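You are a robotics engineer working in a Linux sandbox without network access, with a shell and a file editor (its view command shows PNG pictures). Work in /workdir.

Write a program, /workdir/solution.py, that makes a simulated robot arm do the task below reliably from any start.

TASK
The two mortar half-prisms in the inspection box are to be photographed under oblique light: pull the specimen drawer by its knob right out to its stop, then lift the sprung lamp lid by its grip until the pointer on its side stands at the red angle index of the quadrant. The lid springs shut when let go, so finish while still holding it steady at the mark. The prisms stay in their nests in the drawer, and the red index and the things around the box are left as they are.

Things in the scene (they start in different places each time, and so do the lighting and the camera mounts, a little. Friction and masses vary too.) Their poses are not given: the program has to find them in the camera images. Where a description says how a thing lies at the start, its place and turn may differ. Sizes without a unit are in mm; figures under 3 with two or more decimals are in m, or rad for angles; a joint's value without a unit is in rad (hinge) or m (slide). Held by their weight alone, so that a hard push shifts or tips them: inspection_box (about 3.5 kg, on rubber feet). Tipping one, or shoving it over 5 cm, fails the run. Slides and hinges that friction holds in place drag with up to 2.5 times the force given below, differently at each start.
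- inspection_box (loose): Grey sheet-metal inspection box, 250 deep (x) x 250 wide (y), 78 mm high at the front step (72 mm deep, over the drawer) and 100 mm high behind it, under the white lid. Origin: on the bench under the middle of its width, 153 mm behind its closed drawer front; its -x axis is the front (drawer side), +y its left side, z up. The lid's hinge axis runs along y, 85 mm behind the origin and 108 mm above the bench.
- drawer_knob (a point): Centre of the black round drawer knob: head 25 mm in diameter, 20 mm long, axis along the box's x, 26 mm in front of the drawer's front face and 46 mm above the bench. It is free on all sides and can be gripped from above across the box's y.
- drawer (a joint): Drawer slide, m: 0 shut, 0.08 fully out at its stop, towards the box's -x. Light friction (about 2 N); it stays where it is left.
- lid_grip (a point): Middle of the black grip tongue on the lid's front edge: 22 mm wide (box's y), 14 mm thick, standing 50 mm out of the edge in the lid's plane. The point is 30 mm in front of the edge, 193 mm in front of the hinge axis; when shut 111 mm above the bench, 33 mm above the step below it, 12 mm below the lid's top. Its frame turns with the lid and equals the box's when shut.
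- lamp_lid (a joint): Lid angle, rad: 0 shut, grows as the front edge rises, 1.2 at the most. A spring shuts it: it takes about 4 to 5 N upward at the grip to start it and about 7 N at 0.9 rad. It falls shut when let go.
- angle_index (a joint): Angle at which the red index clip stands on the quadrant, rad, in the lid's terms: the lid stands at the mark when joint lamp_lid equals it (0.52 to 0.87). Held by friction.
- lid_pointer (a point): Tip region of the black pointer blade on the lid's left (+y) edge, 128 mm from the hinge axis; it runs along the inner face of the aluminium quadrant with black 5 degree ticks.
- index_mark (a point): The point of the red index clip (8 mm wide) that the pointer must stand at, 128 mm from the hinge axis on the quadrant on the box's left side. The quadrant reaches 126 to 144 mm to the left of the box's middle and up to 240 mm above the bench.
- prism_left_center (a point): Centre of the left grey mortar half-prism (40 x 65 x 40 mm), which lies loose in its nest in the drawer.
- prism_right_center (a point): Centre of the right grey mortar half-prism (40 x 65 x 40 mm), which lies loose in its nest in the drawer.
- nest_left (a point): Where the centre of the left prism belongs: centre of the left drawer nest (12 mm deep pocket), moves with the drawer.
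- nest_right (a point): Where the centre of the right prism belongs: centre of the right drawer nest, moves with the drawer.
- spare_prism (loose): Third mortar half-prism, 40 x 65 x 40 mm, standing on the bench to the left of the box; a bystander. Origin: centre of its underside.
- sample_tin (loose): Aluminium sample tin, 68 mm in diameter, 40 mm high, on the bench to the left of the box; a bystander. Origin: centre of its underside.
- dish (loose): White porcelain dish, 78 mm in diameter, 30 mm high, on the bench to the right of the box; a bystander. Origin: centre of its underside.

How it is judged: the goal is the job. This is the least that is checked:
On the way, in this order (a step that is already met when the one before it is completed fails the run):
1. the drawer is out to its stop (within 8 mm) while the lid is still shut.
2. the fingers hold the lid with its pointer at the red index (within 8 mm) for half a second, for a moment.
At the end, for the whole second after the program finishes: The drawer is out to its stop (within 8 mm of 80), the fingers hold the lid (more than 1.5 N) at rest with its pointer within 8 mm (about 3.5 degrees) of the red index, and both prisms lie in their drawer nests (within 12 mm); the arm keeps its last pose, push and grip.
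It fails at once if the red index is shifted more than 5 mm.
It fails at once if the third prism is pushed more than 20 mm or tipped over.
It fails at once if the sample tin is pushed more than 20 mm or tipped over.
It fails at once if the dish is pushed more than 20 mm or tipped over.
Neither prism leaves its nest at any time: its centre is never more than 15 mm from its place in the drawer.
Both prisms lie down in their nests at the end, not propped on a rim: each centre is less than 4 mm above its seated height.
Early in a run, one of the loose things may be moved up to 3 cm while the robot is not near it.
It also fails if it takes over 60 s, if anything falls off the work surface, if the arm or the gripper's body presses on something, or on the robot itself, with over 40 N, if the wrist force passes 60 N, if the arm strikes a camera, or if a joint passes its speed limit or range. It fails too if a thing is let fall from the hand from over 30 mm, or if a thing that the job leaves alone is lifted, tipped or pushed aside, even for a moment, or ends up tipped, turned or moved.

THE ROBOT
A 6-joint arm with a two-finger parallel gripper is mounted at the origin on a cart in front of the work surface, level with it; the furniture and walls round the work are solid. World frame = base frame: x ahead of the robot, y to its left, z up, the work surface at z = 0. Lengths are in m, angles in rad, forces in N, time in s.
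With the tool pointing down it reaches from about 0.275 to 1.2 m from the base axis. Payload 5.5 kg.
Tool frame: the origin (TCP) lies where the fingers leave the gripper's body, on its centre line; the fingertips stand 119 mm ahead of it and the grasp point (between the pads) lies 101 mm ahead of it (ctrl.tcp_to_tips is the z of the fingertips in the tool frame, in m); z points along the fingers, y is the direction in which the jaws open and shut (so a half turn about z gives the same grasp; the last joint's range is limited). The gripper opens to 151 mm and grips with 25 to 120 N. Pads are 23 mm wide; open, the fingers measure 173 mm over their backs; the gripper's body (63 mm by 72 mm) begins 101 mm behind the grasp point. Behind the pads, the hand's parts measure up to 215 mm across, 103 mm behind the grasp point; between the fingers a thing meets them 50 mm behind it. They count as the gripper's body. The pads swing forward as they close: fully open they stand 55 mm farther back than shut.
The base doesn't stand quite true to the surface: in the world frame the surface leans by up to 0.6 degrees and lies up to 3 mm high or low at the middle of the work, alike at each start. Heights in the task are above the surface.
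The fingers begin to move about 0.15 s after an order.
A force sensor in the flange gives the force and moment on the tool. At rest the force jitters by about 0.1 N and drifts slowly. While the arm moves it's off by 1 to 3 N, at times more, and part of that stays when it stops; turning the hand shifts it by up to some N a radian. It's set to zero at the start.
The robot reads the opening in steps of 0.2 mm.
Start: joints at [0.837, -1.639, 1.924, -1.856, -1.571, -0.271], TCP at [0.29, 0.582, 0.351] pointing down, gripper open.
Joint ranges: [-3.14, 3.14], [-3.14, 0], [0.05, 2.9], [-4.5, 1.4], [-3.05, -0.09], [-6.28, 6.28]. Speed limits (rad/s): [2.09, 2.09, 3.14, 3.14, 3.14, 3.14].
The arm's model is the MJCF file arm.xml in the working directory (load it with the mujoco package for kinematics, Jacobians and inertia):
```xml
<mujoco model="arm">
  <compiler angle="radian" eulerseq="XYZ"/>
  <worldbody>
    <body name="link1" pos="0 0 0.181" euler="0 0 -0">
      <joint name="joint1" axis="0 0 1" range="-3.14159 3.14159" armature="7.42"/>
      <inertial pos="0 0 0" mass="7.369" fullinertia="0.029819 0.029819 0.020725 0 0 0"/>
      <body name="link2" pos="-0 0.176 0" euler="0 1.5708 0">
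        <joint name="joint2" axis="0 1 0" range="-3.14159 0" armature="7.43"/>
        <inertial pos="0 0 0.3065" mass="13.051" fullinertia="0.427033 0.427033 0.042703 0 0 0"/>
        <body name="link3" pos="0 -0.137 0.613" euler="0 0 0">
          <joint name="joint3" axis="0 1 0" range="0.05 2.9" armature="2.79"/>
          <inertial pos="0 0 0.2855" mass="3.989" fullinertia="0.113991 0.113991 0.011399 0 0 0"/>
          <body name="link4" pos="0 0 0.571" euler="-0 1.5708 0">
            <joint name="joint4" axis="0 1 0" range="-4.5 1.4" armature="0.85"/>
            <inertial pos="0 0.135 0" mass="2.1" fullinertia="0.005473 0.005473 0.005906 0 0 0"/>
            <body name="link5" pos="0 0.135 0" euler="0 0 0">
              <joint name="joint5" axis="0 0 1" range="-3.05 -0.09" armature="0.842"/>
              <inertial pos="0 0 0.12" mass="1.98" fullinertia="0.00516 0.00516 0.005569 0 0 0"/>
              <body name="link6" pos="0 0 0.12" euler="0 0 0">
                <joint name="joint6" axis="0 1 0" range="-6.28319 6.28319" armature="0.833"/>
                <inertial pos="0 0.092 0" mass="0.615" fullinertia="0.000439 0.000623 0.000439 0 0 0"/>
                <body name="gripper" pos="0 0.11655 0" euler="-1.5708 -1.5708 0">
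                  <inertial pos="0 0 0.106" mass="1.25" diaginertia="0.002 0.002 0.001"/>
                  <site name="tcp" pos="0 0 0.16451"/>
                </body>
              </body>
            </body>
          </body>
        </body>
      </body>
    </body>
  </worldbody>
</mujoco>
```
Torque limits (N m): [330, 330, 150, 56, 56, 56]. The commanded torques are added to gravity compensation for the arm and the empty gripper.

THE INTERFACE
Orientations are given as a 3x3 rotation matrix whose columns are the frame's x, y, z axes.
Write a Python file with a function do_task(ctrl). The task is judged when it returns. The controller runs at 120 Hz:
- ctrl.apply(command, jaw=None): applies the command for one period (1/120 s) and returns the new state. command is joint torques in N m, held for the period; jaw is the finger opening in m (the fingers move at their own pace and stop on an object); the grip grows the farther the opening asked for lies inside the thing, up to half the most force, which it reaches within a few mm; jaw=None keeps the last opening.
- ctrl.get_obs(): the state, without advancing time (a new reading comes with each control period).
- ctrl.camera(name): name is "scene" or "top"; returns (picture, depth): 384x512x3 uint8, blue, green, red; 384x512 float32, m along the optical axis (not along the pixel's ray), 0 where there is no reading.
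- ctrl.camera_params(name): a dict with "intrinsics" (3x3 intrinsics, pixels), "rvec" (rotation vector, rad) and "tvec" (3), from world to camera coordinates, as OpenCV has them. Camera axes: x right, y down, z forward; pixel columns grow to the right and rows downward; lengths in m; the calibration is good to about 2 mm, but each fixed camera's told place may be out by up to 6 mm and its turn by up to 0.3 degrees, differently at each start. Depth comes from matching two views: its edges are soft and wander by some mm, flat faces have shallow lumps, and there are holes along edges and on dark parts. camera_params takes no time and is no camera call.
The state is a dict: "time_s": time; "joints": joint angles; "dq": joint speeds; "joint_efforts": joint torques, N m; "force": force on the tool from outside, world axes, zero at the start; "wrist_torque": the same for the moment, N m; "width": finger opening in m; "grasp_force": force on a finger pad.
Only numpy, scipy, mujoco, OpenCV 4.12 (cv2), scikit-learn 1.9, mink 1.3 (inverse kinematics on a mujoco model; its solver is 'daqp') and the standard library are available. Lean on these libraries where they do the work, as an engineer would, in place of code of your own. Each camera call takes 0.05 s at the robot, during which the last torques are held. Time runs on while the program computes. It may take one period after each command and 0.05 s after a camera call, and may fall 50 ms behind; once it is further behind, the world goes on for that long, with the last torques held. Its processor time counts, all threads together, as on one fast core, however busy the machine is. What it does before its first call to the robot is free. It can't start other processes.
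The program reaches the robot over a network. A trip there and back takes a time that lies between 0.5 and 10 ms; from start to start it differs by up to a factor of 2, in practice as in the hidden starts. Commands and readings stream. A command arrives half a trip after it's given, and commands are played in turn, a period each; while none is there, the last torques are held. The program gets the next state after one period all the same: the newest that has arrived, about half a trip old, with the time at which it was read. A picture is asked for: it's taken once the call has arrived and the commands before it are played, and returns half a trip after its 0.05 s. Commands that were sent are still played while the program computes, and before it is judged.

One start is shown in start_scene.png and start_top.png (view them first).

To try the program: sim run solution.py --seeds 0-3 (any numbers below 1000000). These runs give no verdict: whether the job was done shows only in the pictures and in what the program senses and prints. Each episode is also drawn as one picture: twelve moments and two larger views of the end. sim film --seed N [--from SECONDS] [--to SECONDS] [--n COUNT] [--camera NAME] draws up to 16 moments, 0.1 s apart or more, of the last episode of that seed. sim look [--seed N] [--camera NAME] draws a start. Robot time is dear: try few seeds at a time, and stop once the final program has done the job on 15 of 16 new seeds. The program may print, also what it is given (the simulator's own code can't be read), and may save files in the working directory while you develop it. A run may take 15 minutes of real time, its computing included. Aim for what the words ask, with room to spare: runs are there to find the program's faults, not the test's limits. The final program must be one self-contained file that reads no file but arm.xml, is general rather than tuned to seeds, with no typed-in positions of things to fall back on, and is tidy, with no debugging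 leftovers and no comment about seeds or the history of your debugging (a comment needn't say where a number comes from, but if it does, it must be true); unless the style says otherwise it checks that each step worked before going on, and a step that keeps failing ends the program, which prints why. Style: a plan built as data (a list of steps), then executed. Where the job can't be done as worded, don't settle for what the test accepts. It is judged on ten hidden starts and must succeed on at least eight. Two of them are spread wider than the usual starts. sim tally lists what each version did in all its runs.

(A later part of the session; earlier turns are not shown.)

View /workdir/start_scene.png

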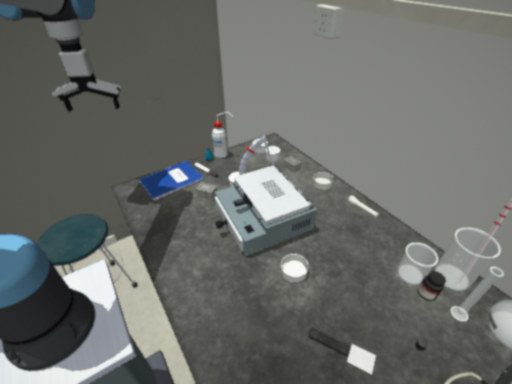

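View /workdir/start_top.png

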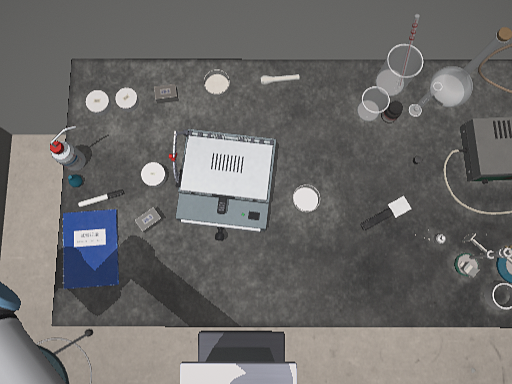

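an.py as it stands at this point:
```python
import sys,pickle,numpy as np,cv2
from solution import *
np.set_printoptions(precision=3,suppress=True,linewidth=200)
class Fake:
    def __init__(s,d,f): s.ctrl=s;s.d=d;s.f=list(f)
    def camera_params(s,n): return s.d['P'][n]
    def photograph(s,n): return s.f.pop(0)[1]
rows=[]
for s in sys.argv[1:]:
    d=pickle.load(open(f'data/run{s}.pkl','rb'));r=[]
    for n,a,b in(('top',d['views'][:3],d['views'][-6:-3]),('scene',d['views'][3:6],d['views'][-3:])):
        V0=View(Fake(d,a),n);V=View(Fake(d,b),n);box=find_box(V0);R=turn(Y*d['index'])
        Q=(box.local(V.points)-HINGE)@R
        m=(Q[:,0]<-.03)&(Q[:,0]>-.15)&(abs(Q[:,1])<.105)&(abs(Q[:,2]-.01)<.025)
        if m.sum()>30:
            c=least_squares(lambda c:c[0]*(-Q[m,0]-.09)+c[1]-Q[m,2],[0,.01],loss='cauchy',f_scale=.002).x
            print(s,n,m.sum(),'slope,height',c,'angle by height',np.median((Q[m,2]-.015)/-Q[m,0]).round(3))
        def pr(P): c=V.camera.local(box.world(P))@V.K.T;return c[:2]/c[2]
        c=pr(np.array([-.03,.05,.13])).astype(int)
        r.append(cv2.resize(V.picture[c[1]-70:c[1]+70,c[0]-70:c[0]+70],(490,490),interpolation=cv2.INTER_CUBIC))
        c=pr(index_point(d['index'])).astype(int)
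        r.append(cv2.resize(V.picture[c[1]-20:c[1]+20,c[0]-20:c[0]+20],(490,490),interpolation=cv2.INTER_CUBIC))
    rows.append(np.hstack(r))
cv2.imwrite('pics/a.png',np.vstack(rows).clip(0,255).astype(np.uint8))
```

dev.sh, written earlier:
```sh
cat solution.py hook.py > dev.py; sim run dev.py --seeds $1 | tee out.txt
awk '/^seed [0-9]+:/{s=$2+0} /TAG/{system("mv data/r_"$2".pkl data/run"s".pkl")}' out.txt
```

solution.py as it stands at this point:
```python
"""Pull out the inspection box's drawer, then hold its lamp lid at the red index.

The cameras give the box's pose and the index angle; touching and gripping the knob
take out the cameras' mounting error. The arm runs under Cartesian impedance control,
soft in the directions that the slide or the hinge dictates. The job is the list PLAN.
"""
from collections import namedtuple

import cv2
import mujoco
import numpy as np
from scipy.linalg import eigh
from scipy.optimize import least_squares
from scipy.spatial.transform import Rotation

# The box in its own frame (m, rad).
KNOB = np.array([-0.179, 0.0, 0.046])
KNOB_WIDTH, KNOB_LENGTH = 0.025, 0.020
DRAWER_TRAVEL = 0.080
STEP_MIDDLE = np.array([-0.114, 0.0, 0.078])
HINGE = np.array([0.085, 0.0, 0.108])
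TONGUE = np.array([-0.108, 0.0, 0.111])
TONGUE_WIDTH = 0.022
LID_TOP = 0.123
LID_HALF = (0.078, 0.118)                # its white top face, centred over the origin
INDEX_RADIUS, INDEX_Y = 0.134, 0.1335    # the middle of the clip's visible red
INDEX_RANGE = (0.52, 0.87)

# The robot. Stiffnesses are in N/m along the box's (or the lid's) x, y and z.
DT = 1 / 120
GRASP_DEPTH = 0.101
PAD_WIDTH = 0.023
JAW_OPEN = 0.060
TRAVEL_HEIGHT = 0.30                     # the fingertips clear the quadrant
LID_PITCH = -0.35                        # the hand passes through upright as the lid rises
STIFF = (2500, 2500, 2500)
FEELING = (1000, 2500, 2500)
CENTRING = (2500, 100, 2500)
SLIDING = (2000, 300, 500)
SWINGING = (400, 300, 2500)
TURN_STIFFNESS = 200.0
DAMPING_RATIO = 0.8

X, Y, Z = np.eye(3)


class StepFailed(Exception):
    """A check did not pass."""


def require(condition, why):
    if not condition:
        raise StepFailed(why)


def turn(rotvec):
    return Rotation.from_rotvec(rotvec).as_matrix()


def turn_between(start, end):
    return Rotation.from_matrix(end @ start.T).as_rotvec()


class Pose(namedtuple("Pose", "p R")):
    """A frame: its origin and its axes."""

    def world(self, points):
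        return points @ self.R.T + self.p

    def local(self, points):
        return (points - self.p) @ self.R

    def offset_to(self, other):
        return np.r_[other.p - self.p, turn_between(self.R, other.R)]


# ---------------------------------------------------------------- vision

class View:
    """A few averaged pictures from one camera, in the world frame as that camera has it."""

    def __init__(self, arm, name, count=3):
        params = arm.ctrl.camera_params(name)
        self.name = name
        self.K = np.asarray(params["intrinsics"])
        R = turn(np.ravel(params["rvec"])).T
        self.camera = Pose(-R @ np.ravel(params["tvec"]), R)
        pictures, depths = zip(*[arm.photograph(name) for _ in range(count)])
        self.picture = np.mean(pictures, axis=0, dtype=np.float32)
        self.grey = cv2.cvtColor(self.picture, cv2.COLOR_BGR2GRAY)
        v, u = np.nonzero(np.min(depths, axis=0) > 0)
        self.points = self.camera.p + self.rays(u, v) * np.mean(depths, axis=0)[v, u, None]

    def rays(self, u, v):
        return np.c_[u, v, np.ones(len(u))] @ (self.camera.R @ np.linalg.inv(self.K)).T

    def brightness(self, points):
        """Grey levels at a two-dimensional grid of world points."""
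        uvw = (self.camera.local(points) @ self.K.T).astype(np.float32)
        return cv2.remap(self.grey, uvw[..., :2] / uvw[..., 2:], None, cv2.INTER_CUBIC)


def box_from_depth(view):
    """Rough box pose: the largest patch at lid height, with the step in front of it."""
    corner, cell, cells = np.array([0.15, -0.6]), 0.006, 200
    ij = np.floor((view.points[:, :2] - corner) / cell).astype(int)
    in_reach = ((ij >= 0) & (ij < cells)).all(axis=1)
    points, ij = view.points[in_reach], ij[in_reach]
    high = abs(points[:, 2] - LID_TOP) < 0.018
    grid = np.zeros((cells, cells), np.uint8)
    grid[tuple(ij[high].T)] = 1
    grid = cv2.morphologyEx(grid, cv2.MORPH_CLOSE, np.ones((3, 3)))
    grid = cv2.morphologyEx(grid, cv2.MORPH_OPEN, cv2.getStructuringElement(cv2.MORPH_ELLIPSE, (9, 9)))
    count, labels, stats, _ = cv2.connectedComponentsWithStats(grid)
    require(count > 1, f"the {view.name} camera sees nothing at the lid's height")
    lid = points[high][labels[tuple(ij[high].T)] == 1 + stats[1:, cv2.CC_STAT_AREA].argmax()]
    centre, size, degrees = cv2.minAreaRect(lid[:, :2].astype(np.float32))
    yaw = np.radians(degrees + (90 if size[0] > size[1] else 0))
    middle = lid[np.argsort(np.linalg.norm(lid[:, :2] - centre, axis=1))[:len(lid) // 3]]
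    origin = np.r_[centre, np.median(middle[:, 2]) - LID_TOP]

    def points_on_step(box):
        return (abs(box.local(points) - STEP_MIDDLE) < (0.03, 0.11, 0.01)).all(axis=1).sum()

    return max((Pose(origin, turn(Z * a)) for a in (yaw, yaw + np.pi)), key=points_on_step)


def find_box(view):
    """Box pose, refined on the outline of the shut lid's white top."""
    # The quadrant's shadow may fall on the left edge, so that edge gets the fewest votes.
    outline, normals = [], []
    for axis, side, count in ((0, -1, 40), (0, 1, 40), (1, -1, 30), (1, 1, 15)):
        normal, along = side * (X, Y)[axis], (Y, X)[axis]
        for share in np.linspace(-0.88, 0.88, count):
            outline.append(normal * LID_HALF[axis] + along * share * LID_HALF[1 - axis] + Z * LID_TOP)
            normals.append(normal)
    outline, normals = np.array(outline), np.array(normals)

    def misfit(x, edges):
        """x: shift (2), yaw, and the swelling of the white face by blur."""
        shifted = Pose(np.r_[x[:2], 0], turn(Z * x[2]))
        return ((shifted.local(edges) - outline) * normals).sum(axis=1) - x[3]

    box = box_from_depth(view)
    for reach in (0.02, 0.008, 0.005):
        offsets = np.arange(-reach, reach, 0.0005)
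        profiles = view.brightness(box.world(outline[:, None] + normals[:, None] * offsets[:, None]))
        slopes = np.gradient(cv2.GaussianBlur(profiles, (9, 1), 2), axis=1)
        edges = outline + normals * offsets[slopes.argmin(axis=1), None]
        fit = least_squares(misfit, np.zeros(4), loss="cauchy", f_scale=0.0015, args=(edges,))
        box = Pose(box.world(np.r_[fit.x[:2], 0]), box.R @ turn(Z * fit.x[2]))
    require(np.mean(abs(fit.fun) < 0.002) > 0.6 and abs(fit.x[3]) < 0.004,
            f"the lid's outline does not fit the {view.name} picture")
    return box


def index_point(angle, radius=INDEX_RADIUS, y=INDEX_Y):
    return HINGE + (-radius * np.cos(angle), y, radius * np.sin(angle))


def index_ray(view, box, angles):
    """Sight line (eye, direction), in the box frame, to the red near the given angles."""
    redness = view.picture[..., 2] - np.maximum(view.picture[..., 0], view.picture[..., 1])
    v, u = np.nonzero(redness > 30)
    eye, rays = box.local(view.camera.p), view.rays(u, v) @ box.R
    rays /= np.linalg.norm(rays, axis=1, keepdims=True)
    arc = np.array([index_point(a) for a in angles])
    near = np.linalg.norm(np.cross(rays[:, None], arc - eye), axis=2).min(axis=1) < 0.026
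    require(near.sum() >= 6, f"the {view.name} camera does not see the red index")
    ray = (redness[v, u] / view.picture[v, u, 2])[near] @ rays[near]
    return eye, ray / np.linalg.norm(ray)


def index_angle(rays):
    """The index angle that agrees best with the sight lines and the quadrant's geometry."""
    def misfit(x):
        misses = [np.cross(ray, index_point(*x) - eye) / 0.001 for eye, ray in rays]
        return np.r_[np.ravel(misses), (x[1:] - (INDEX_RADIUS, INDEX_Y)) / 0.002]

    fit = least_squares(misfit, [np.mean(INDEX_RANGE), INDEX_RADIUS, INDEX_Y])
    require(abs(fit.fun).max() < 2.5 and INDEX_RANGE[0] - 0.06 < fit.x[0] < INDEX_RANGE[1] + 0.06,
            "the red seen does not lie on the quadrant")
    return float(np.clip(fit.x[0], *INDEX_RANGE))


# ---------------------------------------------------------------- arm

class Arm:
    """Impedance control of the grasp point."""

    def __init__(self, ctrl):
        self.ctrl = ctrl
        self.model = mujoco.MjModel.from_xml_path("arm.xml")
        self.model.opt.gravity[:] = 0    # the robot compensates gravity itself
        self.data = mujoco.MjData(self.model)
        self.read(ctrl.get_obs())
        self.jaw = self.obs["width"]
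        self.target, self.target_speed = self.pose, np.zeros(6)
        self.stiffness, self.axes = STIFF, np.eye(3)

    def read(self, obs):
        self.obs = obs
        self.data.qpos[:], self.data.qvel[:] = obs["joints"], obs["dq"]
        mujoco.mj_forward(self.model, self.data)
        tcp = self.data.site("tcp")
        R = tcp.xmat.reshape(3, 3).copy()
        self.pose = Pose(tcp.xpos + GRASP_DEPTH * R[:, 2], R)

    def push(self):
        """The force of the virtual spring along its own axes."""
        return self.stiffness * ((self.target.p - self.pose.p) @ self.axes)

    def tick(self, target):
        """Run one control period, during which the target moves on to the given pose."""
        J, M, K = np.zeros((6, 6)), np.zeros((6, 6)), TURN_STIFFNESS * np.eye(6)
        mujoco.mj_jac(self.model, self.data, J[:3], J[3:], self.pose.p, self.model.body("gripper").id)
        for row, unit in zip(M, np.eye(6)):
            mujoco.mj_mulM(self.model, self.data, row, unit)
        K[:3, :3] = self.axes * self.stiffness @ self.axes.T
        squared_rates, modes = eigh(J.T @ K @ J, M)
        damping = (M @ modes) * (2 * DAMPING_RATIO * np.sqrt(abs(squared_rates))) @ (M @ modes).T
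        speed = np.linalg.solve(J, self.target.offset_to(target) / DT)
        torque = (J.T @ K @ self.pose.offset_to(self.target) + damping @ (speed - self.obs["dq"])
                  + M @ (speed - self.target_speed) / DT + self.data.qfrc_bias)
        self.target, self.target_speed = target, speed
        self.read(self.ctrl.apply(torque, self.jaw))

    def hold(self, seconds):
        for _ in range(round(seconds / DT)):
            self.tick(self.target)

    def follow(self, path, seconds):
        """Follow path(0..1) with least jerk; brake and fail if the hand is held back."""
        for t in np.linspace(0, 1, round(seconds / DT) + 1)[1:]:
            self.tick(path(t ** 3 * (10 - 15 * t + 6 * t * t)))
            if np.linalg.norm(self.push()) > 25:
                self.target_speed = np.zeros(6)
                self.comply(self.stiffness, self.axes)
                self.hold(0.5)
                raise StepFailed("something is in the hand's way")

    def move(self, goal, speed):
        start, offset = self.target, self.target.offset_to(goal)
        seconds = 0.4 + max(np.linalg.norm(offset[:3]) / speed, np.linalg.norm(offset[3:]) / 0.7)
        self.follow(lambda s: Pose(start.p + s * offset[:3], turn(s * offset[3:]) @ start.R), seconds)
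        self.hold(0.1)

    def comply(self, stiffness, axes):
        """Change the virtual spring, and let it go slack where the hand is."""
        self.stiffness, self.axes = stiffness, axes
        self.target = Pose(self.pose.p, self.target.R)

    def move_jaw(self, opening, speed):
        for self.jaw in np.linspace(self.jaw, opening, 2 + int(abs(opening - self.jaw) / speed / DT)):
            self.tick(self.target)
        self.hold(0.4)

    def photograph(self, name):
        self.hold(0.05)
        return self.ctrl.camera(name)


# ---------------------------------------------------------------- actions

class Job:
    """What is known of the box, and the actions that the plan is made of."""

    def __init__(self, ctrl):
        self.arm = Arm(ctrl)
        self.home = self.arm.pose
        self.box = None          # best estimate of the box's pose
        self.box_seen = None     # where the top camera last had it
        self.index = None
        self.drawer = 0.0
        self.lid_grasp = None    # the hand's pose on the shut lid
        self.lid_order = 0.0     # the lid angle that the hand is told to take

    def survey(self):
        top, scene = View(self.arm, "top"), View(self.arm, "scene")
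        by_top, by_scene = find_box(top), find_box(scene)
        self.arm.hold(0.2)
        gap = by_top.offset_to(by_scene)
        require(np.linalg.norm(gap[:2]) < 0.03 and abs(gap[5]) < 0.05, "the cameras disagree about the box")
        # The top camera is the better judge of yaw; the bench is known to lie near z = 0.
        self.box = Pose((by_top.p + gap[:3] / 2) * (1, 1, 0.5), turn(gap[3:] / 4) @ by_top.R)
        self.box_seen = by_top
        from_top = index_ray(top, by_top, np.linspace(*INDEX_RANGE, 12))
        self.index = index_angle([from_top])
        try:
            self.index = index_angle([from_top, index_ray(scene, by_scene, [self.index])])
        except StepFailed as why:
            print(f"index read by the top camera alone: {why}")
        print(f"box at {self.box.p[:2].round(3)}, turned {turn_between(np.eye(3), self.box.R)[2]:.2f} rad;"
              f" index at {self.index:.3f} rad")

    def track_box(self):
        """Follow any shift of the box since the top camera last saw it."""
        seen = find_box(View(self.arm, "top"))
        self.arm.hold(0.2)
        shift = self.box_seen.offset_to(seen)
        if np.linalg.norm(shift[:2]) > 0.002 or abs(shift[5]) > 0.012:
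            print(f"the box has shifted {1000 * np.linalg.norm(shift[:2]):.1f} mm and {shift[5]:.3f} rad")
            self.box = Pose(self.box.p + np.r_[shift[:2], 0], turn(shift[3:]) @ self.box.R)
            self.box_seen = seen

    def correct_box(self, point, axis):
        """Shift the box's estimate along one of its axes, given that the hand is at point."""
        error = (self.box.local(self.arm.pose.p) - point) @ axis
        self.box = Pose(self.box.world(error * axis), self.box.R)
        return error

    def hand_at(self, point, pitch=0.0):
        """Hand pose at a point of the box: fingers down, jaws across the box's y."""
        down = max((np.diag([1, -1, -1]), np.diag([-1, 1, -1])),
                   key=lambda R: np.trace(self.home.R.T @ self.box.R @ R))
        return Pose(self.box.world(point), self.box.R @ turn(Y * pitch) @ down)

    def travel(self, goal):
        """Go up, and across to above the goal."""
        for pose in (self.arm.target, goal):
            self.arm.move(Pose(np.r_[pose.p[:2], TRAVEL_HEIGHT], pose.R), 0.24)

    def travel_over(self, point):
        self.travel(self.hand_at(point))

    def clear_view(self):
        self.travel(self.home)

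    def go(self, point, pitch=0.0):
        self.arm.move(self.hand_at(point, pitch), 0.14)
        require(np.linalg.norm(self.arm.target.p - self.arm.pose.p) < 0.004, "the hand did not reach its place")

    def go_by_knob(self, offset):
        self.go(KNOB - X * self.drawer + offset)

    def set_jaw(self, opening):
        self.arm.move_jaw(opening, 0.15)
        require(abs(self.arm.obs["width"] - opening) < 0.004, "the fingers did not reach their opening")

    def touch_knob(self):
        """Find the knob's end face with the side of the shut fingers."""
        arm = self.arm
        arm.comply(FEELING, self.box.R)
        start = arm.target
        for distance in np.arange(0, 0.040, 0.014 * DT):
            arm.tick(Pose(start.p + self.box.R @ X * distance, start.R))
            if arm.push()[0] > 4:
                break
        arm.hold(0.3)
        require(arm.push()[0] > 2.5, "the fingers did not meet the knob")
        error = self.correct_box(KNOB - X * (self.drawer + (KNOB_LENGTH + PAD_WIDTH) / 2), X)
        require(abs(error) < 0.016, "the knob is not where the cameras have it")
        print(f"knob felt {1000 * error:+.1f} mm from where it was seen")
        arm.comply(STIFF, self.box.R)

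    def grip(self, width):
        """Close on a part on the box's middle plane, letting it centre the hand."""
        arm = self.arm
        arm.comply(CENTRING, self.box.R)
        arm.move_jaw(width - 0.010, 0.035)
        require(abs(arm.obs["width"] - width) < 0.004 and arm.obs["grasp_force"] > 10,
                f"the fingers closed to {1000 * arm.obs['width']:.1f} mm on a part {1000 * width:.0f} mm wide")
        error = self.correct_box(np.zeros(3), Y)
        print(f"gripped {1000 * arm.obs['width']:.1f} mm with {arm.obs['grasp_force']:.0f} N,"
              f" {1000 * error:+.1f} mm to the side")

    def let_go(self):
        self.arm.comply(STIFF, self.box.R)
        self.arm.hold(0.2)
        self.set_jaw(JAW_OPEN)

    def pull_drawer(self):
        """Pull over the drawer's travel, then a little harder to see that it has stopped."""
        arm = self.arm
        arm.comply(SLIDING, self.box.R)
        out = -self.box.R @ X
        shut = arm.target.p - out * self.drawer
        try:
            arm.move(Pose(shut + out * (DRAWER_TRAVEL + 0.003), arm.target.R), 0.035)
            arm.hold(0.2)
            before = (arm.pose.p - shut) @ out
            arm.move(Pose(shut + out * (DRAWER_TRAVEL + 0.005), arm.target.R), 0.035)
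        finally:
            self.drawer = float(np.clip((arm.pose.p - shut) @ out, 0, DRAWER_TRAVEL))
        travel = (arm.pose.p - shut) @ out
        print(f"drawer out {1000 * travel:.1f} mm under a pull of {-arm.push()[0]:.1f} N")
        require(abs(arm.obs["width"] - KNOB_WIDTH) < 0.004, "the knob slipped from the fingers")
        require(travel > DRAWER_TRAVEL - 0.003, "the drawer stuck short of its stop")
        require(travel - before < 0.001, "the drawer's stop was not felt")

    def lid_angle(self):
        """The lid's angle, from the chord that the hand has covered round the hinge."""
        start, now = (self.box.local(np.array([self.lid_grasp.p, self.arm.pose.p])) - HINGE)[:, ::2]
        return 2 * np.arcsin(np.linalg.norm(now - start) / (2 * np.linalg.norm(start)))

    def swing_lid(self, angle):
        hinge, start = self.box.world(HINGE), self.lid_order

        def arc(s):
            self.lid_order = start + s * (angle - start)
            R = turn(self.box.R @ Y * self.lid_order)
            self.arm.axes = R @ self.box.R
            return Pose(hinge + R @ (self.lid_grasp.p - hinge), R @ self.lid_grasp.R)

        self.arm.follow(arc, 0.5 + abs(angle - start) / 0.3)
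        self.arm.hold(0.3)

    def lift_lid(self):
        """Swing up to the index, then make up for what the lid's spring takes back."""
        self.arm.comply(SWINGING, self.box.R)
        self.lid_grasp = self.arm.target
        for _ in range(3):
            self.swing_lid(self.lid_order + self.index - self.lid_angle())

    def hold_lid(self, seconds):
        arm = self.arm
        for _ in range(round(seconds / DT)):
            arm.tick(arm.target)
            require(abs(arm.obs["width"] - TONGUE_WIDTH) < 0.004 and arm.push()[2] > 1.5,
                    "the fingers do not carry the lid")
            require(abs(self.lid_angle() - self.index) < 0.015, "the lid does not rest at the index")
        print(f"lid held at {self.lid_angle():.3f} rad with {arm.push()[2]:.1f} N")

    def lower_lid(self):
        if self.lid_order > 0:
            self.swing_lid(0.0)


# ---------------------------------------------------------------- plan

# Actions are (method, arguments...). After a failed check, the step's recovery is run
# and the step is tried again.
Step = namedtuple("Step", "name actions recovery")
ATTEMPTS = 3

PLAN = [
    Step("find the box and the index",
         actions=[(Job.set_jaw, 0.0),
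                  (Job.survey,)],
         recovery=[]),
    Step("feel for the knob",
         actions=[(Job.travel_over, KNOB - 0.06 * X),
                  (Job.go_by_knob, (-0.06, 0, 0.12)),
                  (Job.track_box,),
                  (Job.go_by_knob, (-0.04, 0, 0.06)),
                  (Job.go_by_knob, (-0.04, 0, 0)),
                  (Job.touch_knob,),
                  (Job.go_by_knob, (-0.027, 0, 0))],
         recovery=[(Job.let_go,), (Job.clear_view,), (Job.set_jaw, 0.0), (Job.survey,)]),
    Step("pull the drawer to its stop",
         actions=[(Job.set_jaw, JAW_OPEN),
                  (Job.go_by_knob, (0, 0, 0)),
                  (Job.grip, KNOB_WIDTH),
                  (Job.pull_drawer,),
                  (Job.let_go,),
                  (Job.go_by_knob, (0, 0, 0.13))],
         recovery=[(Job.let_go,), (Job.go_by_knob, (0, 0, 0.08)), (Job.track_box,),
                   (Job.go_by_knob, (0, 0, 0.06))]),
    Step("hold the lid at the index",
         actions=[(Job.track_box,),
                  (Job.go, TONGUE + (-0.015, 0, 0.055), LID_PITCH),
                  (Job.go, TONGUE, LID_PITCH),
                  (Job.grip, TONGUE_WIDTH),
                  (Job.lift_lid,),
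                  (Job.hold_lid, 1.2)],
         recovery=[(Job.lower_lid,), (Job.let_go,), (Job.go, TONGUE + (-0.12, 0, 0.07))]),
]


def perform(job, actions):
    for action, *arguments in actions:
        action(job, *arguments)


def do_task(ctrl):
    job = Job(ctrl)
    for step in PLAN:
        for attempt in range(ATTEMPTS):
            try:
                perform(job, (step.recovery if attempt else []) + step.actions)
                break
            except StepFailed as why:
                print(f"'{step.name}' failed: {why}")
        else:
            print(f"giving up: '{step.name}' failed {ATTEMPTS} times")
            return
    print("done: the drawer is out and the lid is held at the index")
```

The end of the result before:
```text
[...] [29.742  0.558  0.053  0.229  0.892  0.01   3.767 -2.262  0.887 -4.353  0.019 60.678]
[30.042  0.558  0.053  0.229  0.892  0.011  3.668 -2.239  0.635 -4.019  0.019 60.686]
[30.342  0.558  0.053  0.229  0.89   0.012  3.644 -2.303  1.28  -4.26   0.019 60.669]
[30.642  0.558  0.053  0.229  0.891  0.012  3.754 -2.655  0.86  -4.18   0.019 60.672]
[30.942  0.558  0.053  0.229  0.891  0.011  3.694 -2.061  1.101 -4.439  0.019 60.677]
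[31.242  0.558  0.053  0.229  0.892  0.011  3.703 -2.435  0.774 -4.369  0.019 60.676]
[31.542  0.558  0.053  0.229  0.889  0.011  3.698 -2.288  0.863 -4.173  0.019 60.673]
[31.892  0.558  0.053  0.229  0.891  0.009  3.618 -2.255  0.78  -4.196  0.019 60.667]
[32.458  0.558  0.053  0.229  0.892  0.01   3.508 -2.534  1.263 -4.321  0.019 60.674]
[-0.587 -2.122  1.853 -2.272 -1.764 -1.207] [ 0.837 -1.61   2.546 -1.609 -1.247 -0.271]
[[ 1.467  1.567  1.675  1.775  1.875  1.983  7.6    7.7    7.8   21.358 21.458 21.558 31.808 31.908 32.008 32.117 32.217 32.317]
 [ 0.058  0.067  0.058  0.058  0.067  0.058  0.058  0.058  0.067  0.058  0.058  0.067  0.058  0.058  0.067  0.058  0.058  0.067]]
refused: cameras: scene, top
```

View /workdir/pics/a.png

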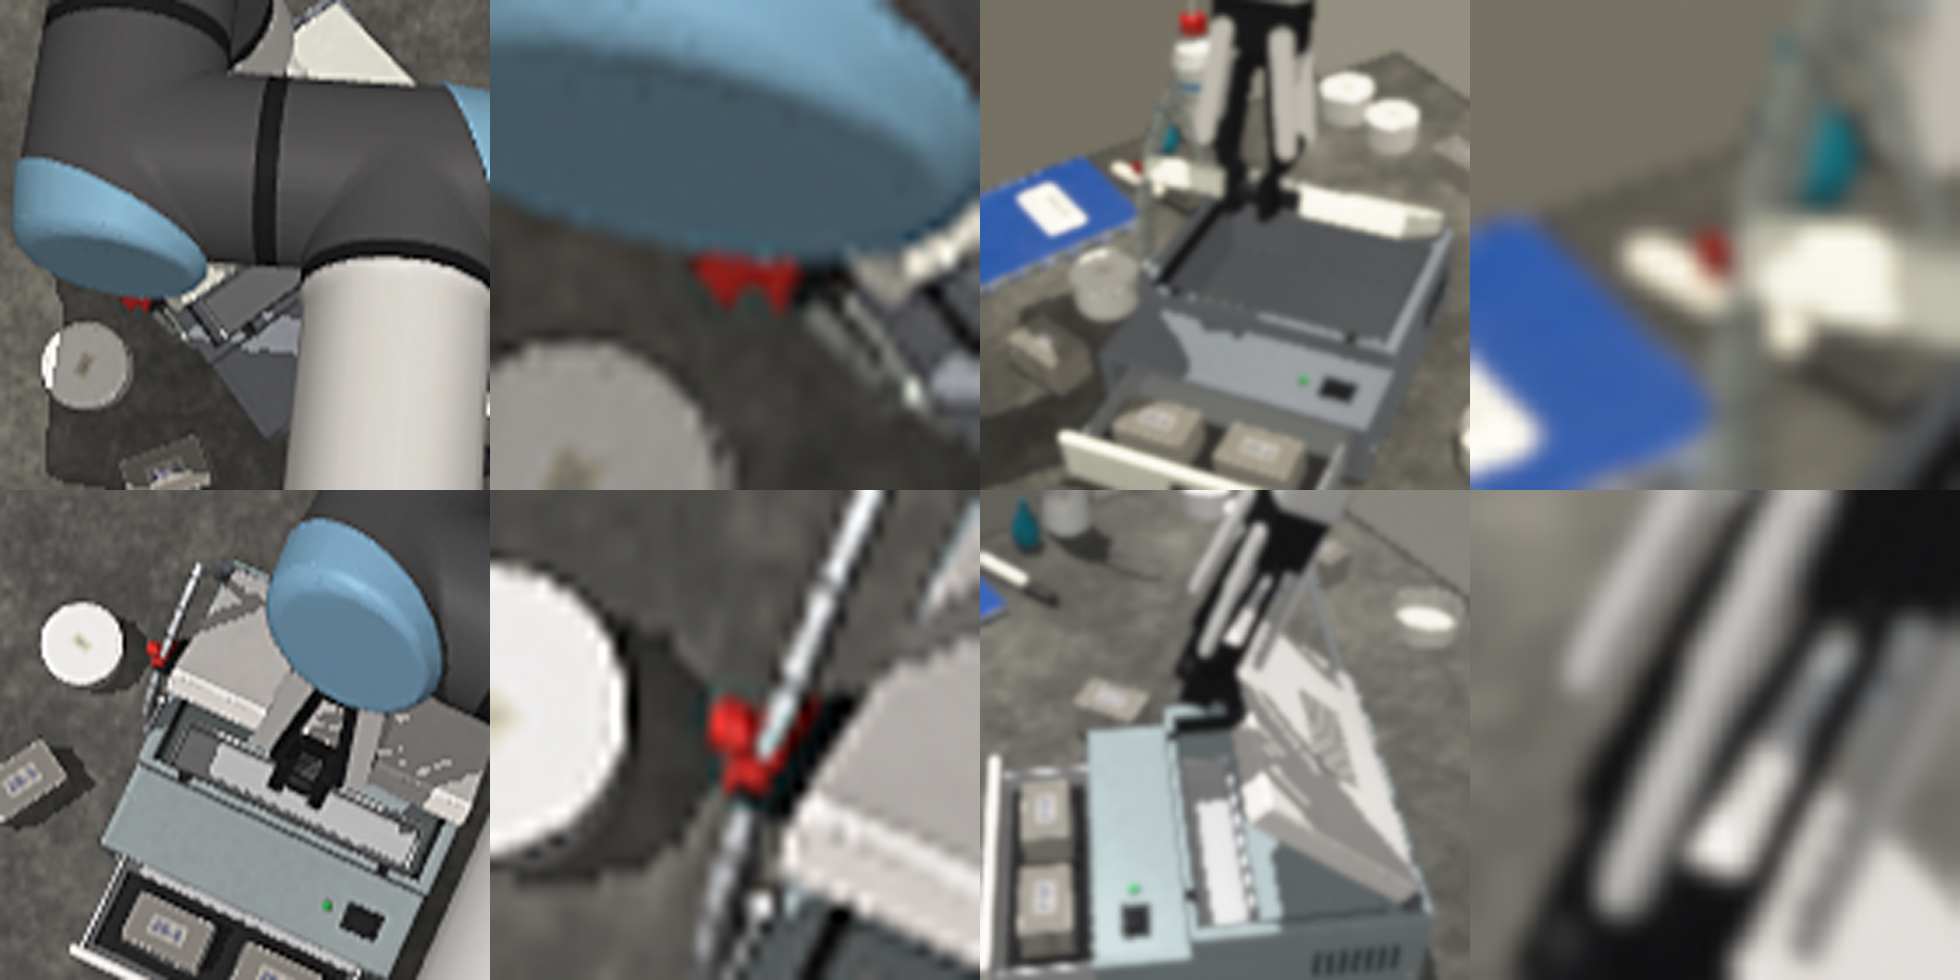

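```bash
cd /workdir; python3 - <<'E'
s=open('solution.py').read()
def rep(a,b):
    global s
    assert s.count(a)==1,a
    s=s.replace(a,b)
rep("PAD_WIDTH = 0.023\n","PAD_WIDTH = 0.023\nPAD_GIVE = 0.003                         # a gripped part reads this much narrower than it is\n")
rep('''    def photograph(self''','''    def holds(self, width):
        return abs(self.obs["width"] + PAD_GIVE - width) < 0.004 and self.obs["grasp_force"] > 10

    def photograph(self''')
rep('''abs(arm.obs["width"] - width) < 0.004 and arm.obs["grasp_force"] > 10,''','arm.holds(width),')
rep('''abs(arm.obs["width"] - KNOB_WIDTH) < 0.004''','arm.holds(KNOB_WIDTH)')
rep('''abs(arm.obs["width"] - TONGUE_WIDTH) < 0.004 and arm.push()[2] > 1.5,
                    "the''','arm.holds(TONGUE_WIDTH) and arm.push()[2] > 1, "the')
rep('''        self.arm.hold(0.2)
        gap =''','''        self.arm.hold(0.2)
        require(same_place(by_top, self.look()), "the box moved while it was being looked at")
        gap =''')
rep('''    def survey(self):
''','''    def look(self):
        seen = find_box(View(self.arm, "top"))
        self.arm.hold(0.2)
        return seen

    def survey(self):
''')
rep('''def index_point(''','''def same_place(box, other):
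    shift = box.offset_to(other)
    return np.linalg.norm(shift[:2]) < 0.002 and abs(shift[5]) < 0.012


def index_point(''')
rep('''        seen = find_box(View(self.arm, "top"))
        self.arm.hold(0.2)
        shift = self.box_seen.offset_to(seen)
        if np.linalg.norm(shift[:2]) > 0.002 or abs(shift[5]) > 0.012:
''','''        try:
            seen = self.look()
        except StepFailed as why:
            print(f"moving the arm out of view: {why}")
            place = self.arm.target
            self.clear_view()
            try:
                seen = self.look()
            finally:
                self.travel(place)
        if not same_place(self.box_seen, seen):
            shift = self.box_seen.offset_to(seen)
''')
rep('''        """Go up, and across to above the goal."""
        for pose in (self.arm.target, goal):
            self.arm.move(Pose(np.r_[pose.p[:2], TRAVEL_HEIGHT], pose.R), 0.24)
''','''        """Go up, and round the base to above the goal."""
        start = Pose(np.r_[self.arm.target.p[:2], TRAVEL_HEIGHT], self.arm.target.R)
        self.arm.move(start, 0.2)
        here, there = complex(*start.p[:2]), complex(*goal.p[:2])
        twist = turn_between(start.R, goal.R)

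        def spiral(s):
            xy = here * (there / here) ** s
            return Pose(np.array([xy.real, xy.imag, TRAVEL_HEIGHT]), turn(s * twist) @ start.R)

        self.arm.follow(spiral, 0.8 + abs(there - here) / 0.22)
''')
rep("0.014 * DT","0.010 * DT")
rep("(Job.go_by_knob, (0, 0, 0.08)), (Job.track_box,),","(Job.go_by_knob, (0, 0, 0.13)), (Job.track_box,),")
open('solution.py','w').write(s)
s=open('an.py').read()
rep("        def pr(P)","""        L=box.local(V.points);xs=np.arange(-.25,-.2,.0005);ys=np.linspace(-.1,.1,60)
        B=V.brightness(box.world(np.stack(np.broadcast_arrays(xs[:,None],ys,.074),-1)));B0=V0.brightness(box.world(np.stack(np.broadcast_arrays(xs[:,None]+.08,ys,.074),-1)))
        if n=='scene':print('   drawer by picture',80-1000*(xs[np.gradient(B.mean(1)).argmin()]-xs[np.gradient(B0.mean(1)).argmin()]).round(4),'radial push',d['log'][-1,4].round(2),'max push',np.linalg.norm(d['log'][:,4:7],axis=1).max().round(1),'q3',d['log'][:,14].max().round(2))
        def pr(P)""")
s=s.replace('(490,490)','(330,330)')
open('an.py','w').write(s)
E
sh dev.sh 4-9; python3 an.py 4 5 6 7 8 9
```

View /workdir/pics/a.png

```text
seed 4: ran (36.45 s)
  peaks (forces smoothed over 0.04 s; joint_speed as a share of its limit): {'wrist_N': 11.04, 'joint_speed': 0.31}
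  printed:
    box at [ 0.689 -0.048], turned -0.15 rad; index at 0.747 rad
    knob felt +2.0 mm from where it was seen
    gripped 21.7 mm with 61 N, -0.0 mm to the side
    drawer out 80.1 mm under a pull of 9.7 N
    gripped 19.4 mm with 60 N, -0.1 mm to the side
    lid held at 0.747 rad with 3.8 N
    done: the drawer is out and the lid is held at the index
    TAG 0.00127
seed 5: ran (35.5 s)
  peaks (forces smoothed over 0.04 s; joint_speed as a share of its limit): {'wrist_N': 11.32, 'joint_speed': 0.32}
  printed:
    box at [0.651 0.033], turned 0.21 rad; index at 0.558 rad
    knob felt -1.0 mm from where it was seen
    gripped 21.4 mm with 61 N, +1.4 mm to the side
    drawer out 80.2 mm under a pull of 9.7 N
    gripped 19.0 mm with 60 N, -0.1 mm to the side
    lid held at 0.558 rad with 3.4 N
    done: the drawer is out and the lid is held at the index
    TAG -0.00018
seed 6: ran (36.38 s)
  peaks (forces smoothed over 0.04 s; joint_speed as a share of its limit): {'wrist_N': 11.43, 'joint_speed': 0.34}
  printed:
    box at [ 0.624 -0.019], turned 0.10 rad; index at 0.870 rad
    knob felt -3.8 mm from where it was seen
    gripped 21.4 mm with 61 N, +1.8 mm to the side
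    drawer out 80.2 mm under a pull of 9.7 N
    gripped 19.0 mm with 60 N, -0.5 mm to the side
    lid held at 0.870 rad with 3.3 N
    done: the drawer is out and the lid is held at the index
    TAG -0.03226
seed 7: ran (35.44 s)
  peaks (forces smoothed over 0.04 s; joint_speed as a share of its limit): {'wrist_N': 10.82, 'joint_speed': 0.3}
  printed:
    box at [ 0.646 -0.053], turned -0.43 rad; index at 0.646 rad
    knob felt -1.8 mm from where it was seen
    gripped 21.4 mm with 61 N, +2.5 mm to the side
    drawer out 80.1 mm under a pull of 9.7 N
    gripped 19.0 mm with 60 N, -0.4 mm to the side
    lid held at 0.646 rad with 3.3 N
    done: the drawer is out and the lid is held at the index
    TAG -0.02521
seed 8: ran (35.06 s)
  peaks (forces smoothed over 0.04 s; joint_speed as a share of its limit): {'wrist_N': 11.46, 'joint_speed': 0.32}
  printed:
    box at [0.616 0.037], turned 0.01 rad; index at 0.577 rad
    knob felt -3.7 mm from where it was seen
    gripped 21.2 mm with 61 N, +2.9 mm to the side
    drawer out 80.2 mm under a pull of 9.7 N
    gripped 19.0 mm with 61 N, -0.2 mm to the side
    lid held at 0.577 rad with 3.3 N
    done: the drawer is out and the lid is held at the index
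    TAG -0.00323
seed 9: ran (36.19 s)
  peaks (forces smoothed over 0.04 s; joint_speed as a share of its limit): {'wrist_N': 11.06, 'joint_speed': 0.31}
  printed:
    box at [0.698 0.026], turned 0.49 rad; index at 0.788 rad
    knob felt -5.6 mm from where it was seen
    gripped 21.4 mm with 61 N, -1.6 mm to the side
    drawer out 80.2 mm under a pull of 9.7 N
    gripped 19.0 mm with 60 N, +0.1 mm to the side
    lid held at 0.788 rad with 3.8 N
    done: the drawer is out and the lid is held at the index
    TAG 0.00222
seed 4 drawn, picture: /workdir/pics/film_15_4.png
seed 5 drawn, picture: /workdir/pics/film_15_5.png
seed 6 drawn, picture: /workdir/pics/film_15_6.png
seed 7 drawn, picture: /workdir/pics/film_15_7.png
seed 8 drawn, picture: /workdir/pics/film_15_8.png
seed 9 drawn, picture: /workdir/pics/film_15_9.png
6 run
4 top 828 slope,height [0.003 0.014] angle by height -0.004
4 scene 429 slope,height [-0.025  0.015] angle by height -0.0
   drawer by picture 77.5 radial push 1.21 max push 9.7 q3 2.51
5 top 192 slope,height [0.044 0.018] angle by height 0.027
5 scene 423 slope,height [-0.021  0.015] angle by height -0.0
   drawer by picture 78.5 radial push 0.45 max push 9.7 q3 2.56
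6 top 590 slope,height [-0.069  0.015] angle by height 0.0
6 scene 58 slope,height [-0.035  0.014] angle by height -0.019
   drawer by picture 77.5 radial push 0.6 max push 9.7 q3 2.6
7 top 39 slope,height [-0.26   0.029] angle by height 0.0
7 scene 1128 slope,height [-0.012  0.015] angle by height -0.004
   drawer by picture 67.0 radial push 0.31 max push 9.7 q3 2.53
8 top 196 slope,height [0.071 0.019] angle by height 0.03
8 scene 626 slope,height [-0.027  0.015] angle by height -0.002
   drawer by picture 78.0 radial push 0.22 max push 9.7 q3 2.61
9 top 620 slope,height [-0.005  0.014] angle by height -0.006
9 scene 53 slope,height [-0.059 -0.   ] angle by height -0.157
   drawer by picture 78.5 radial push 0.81 max push 9.7 q3 2.44
```

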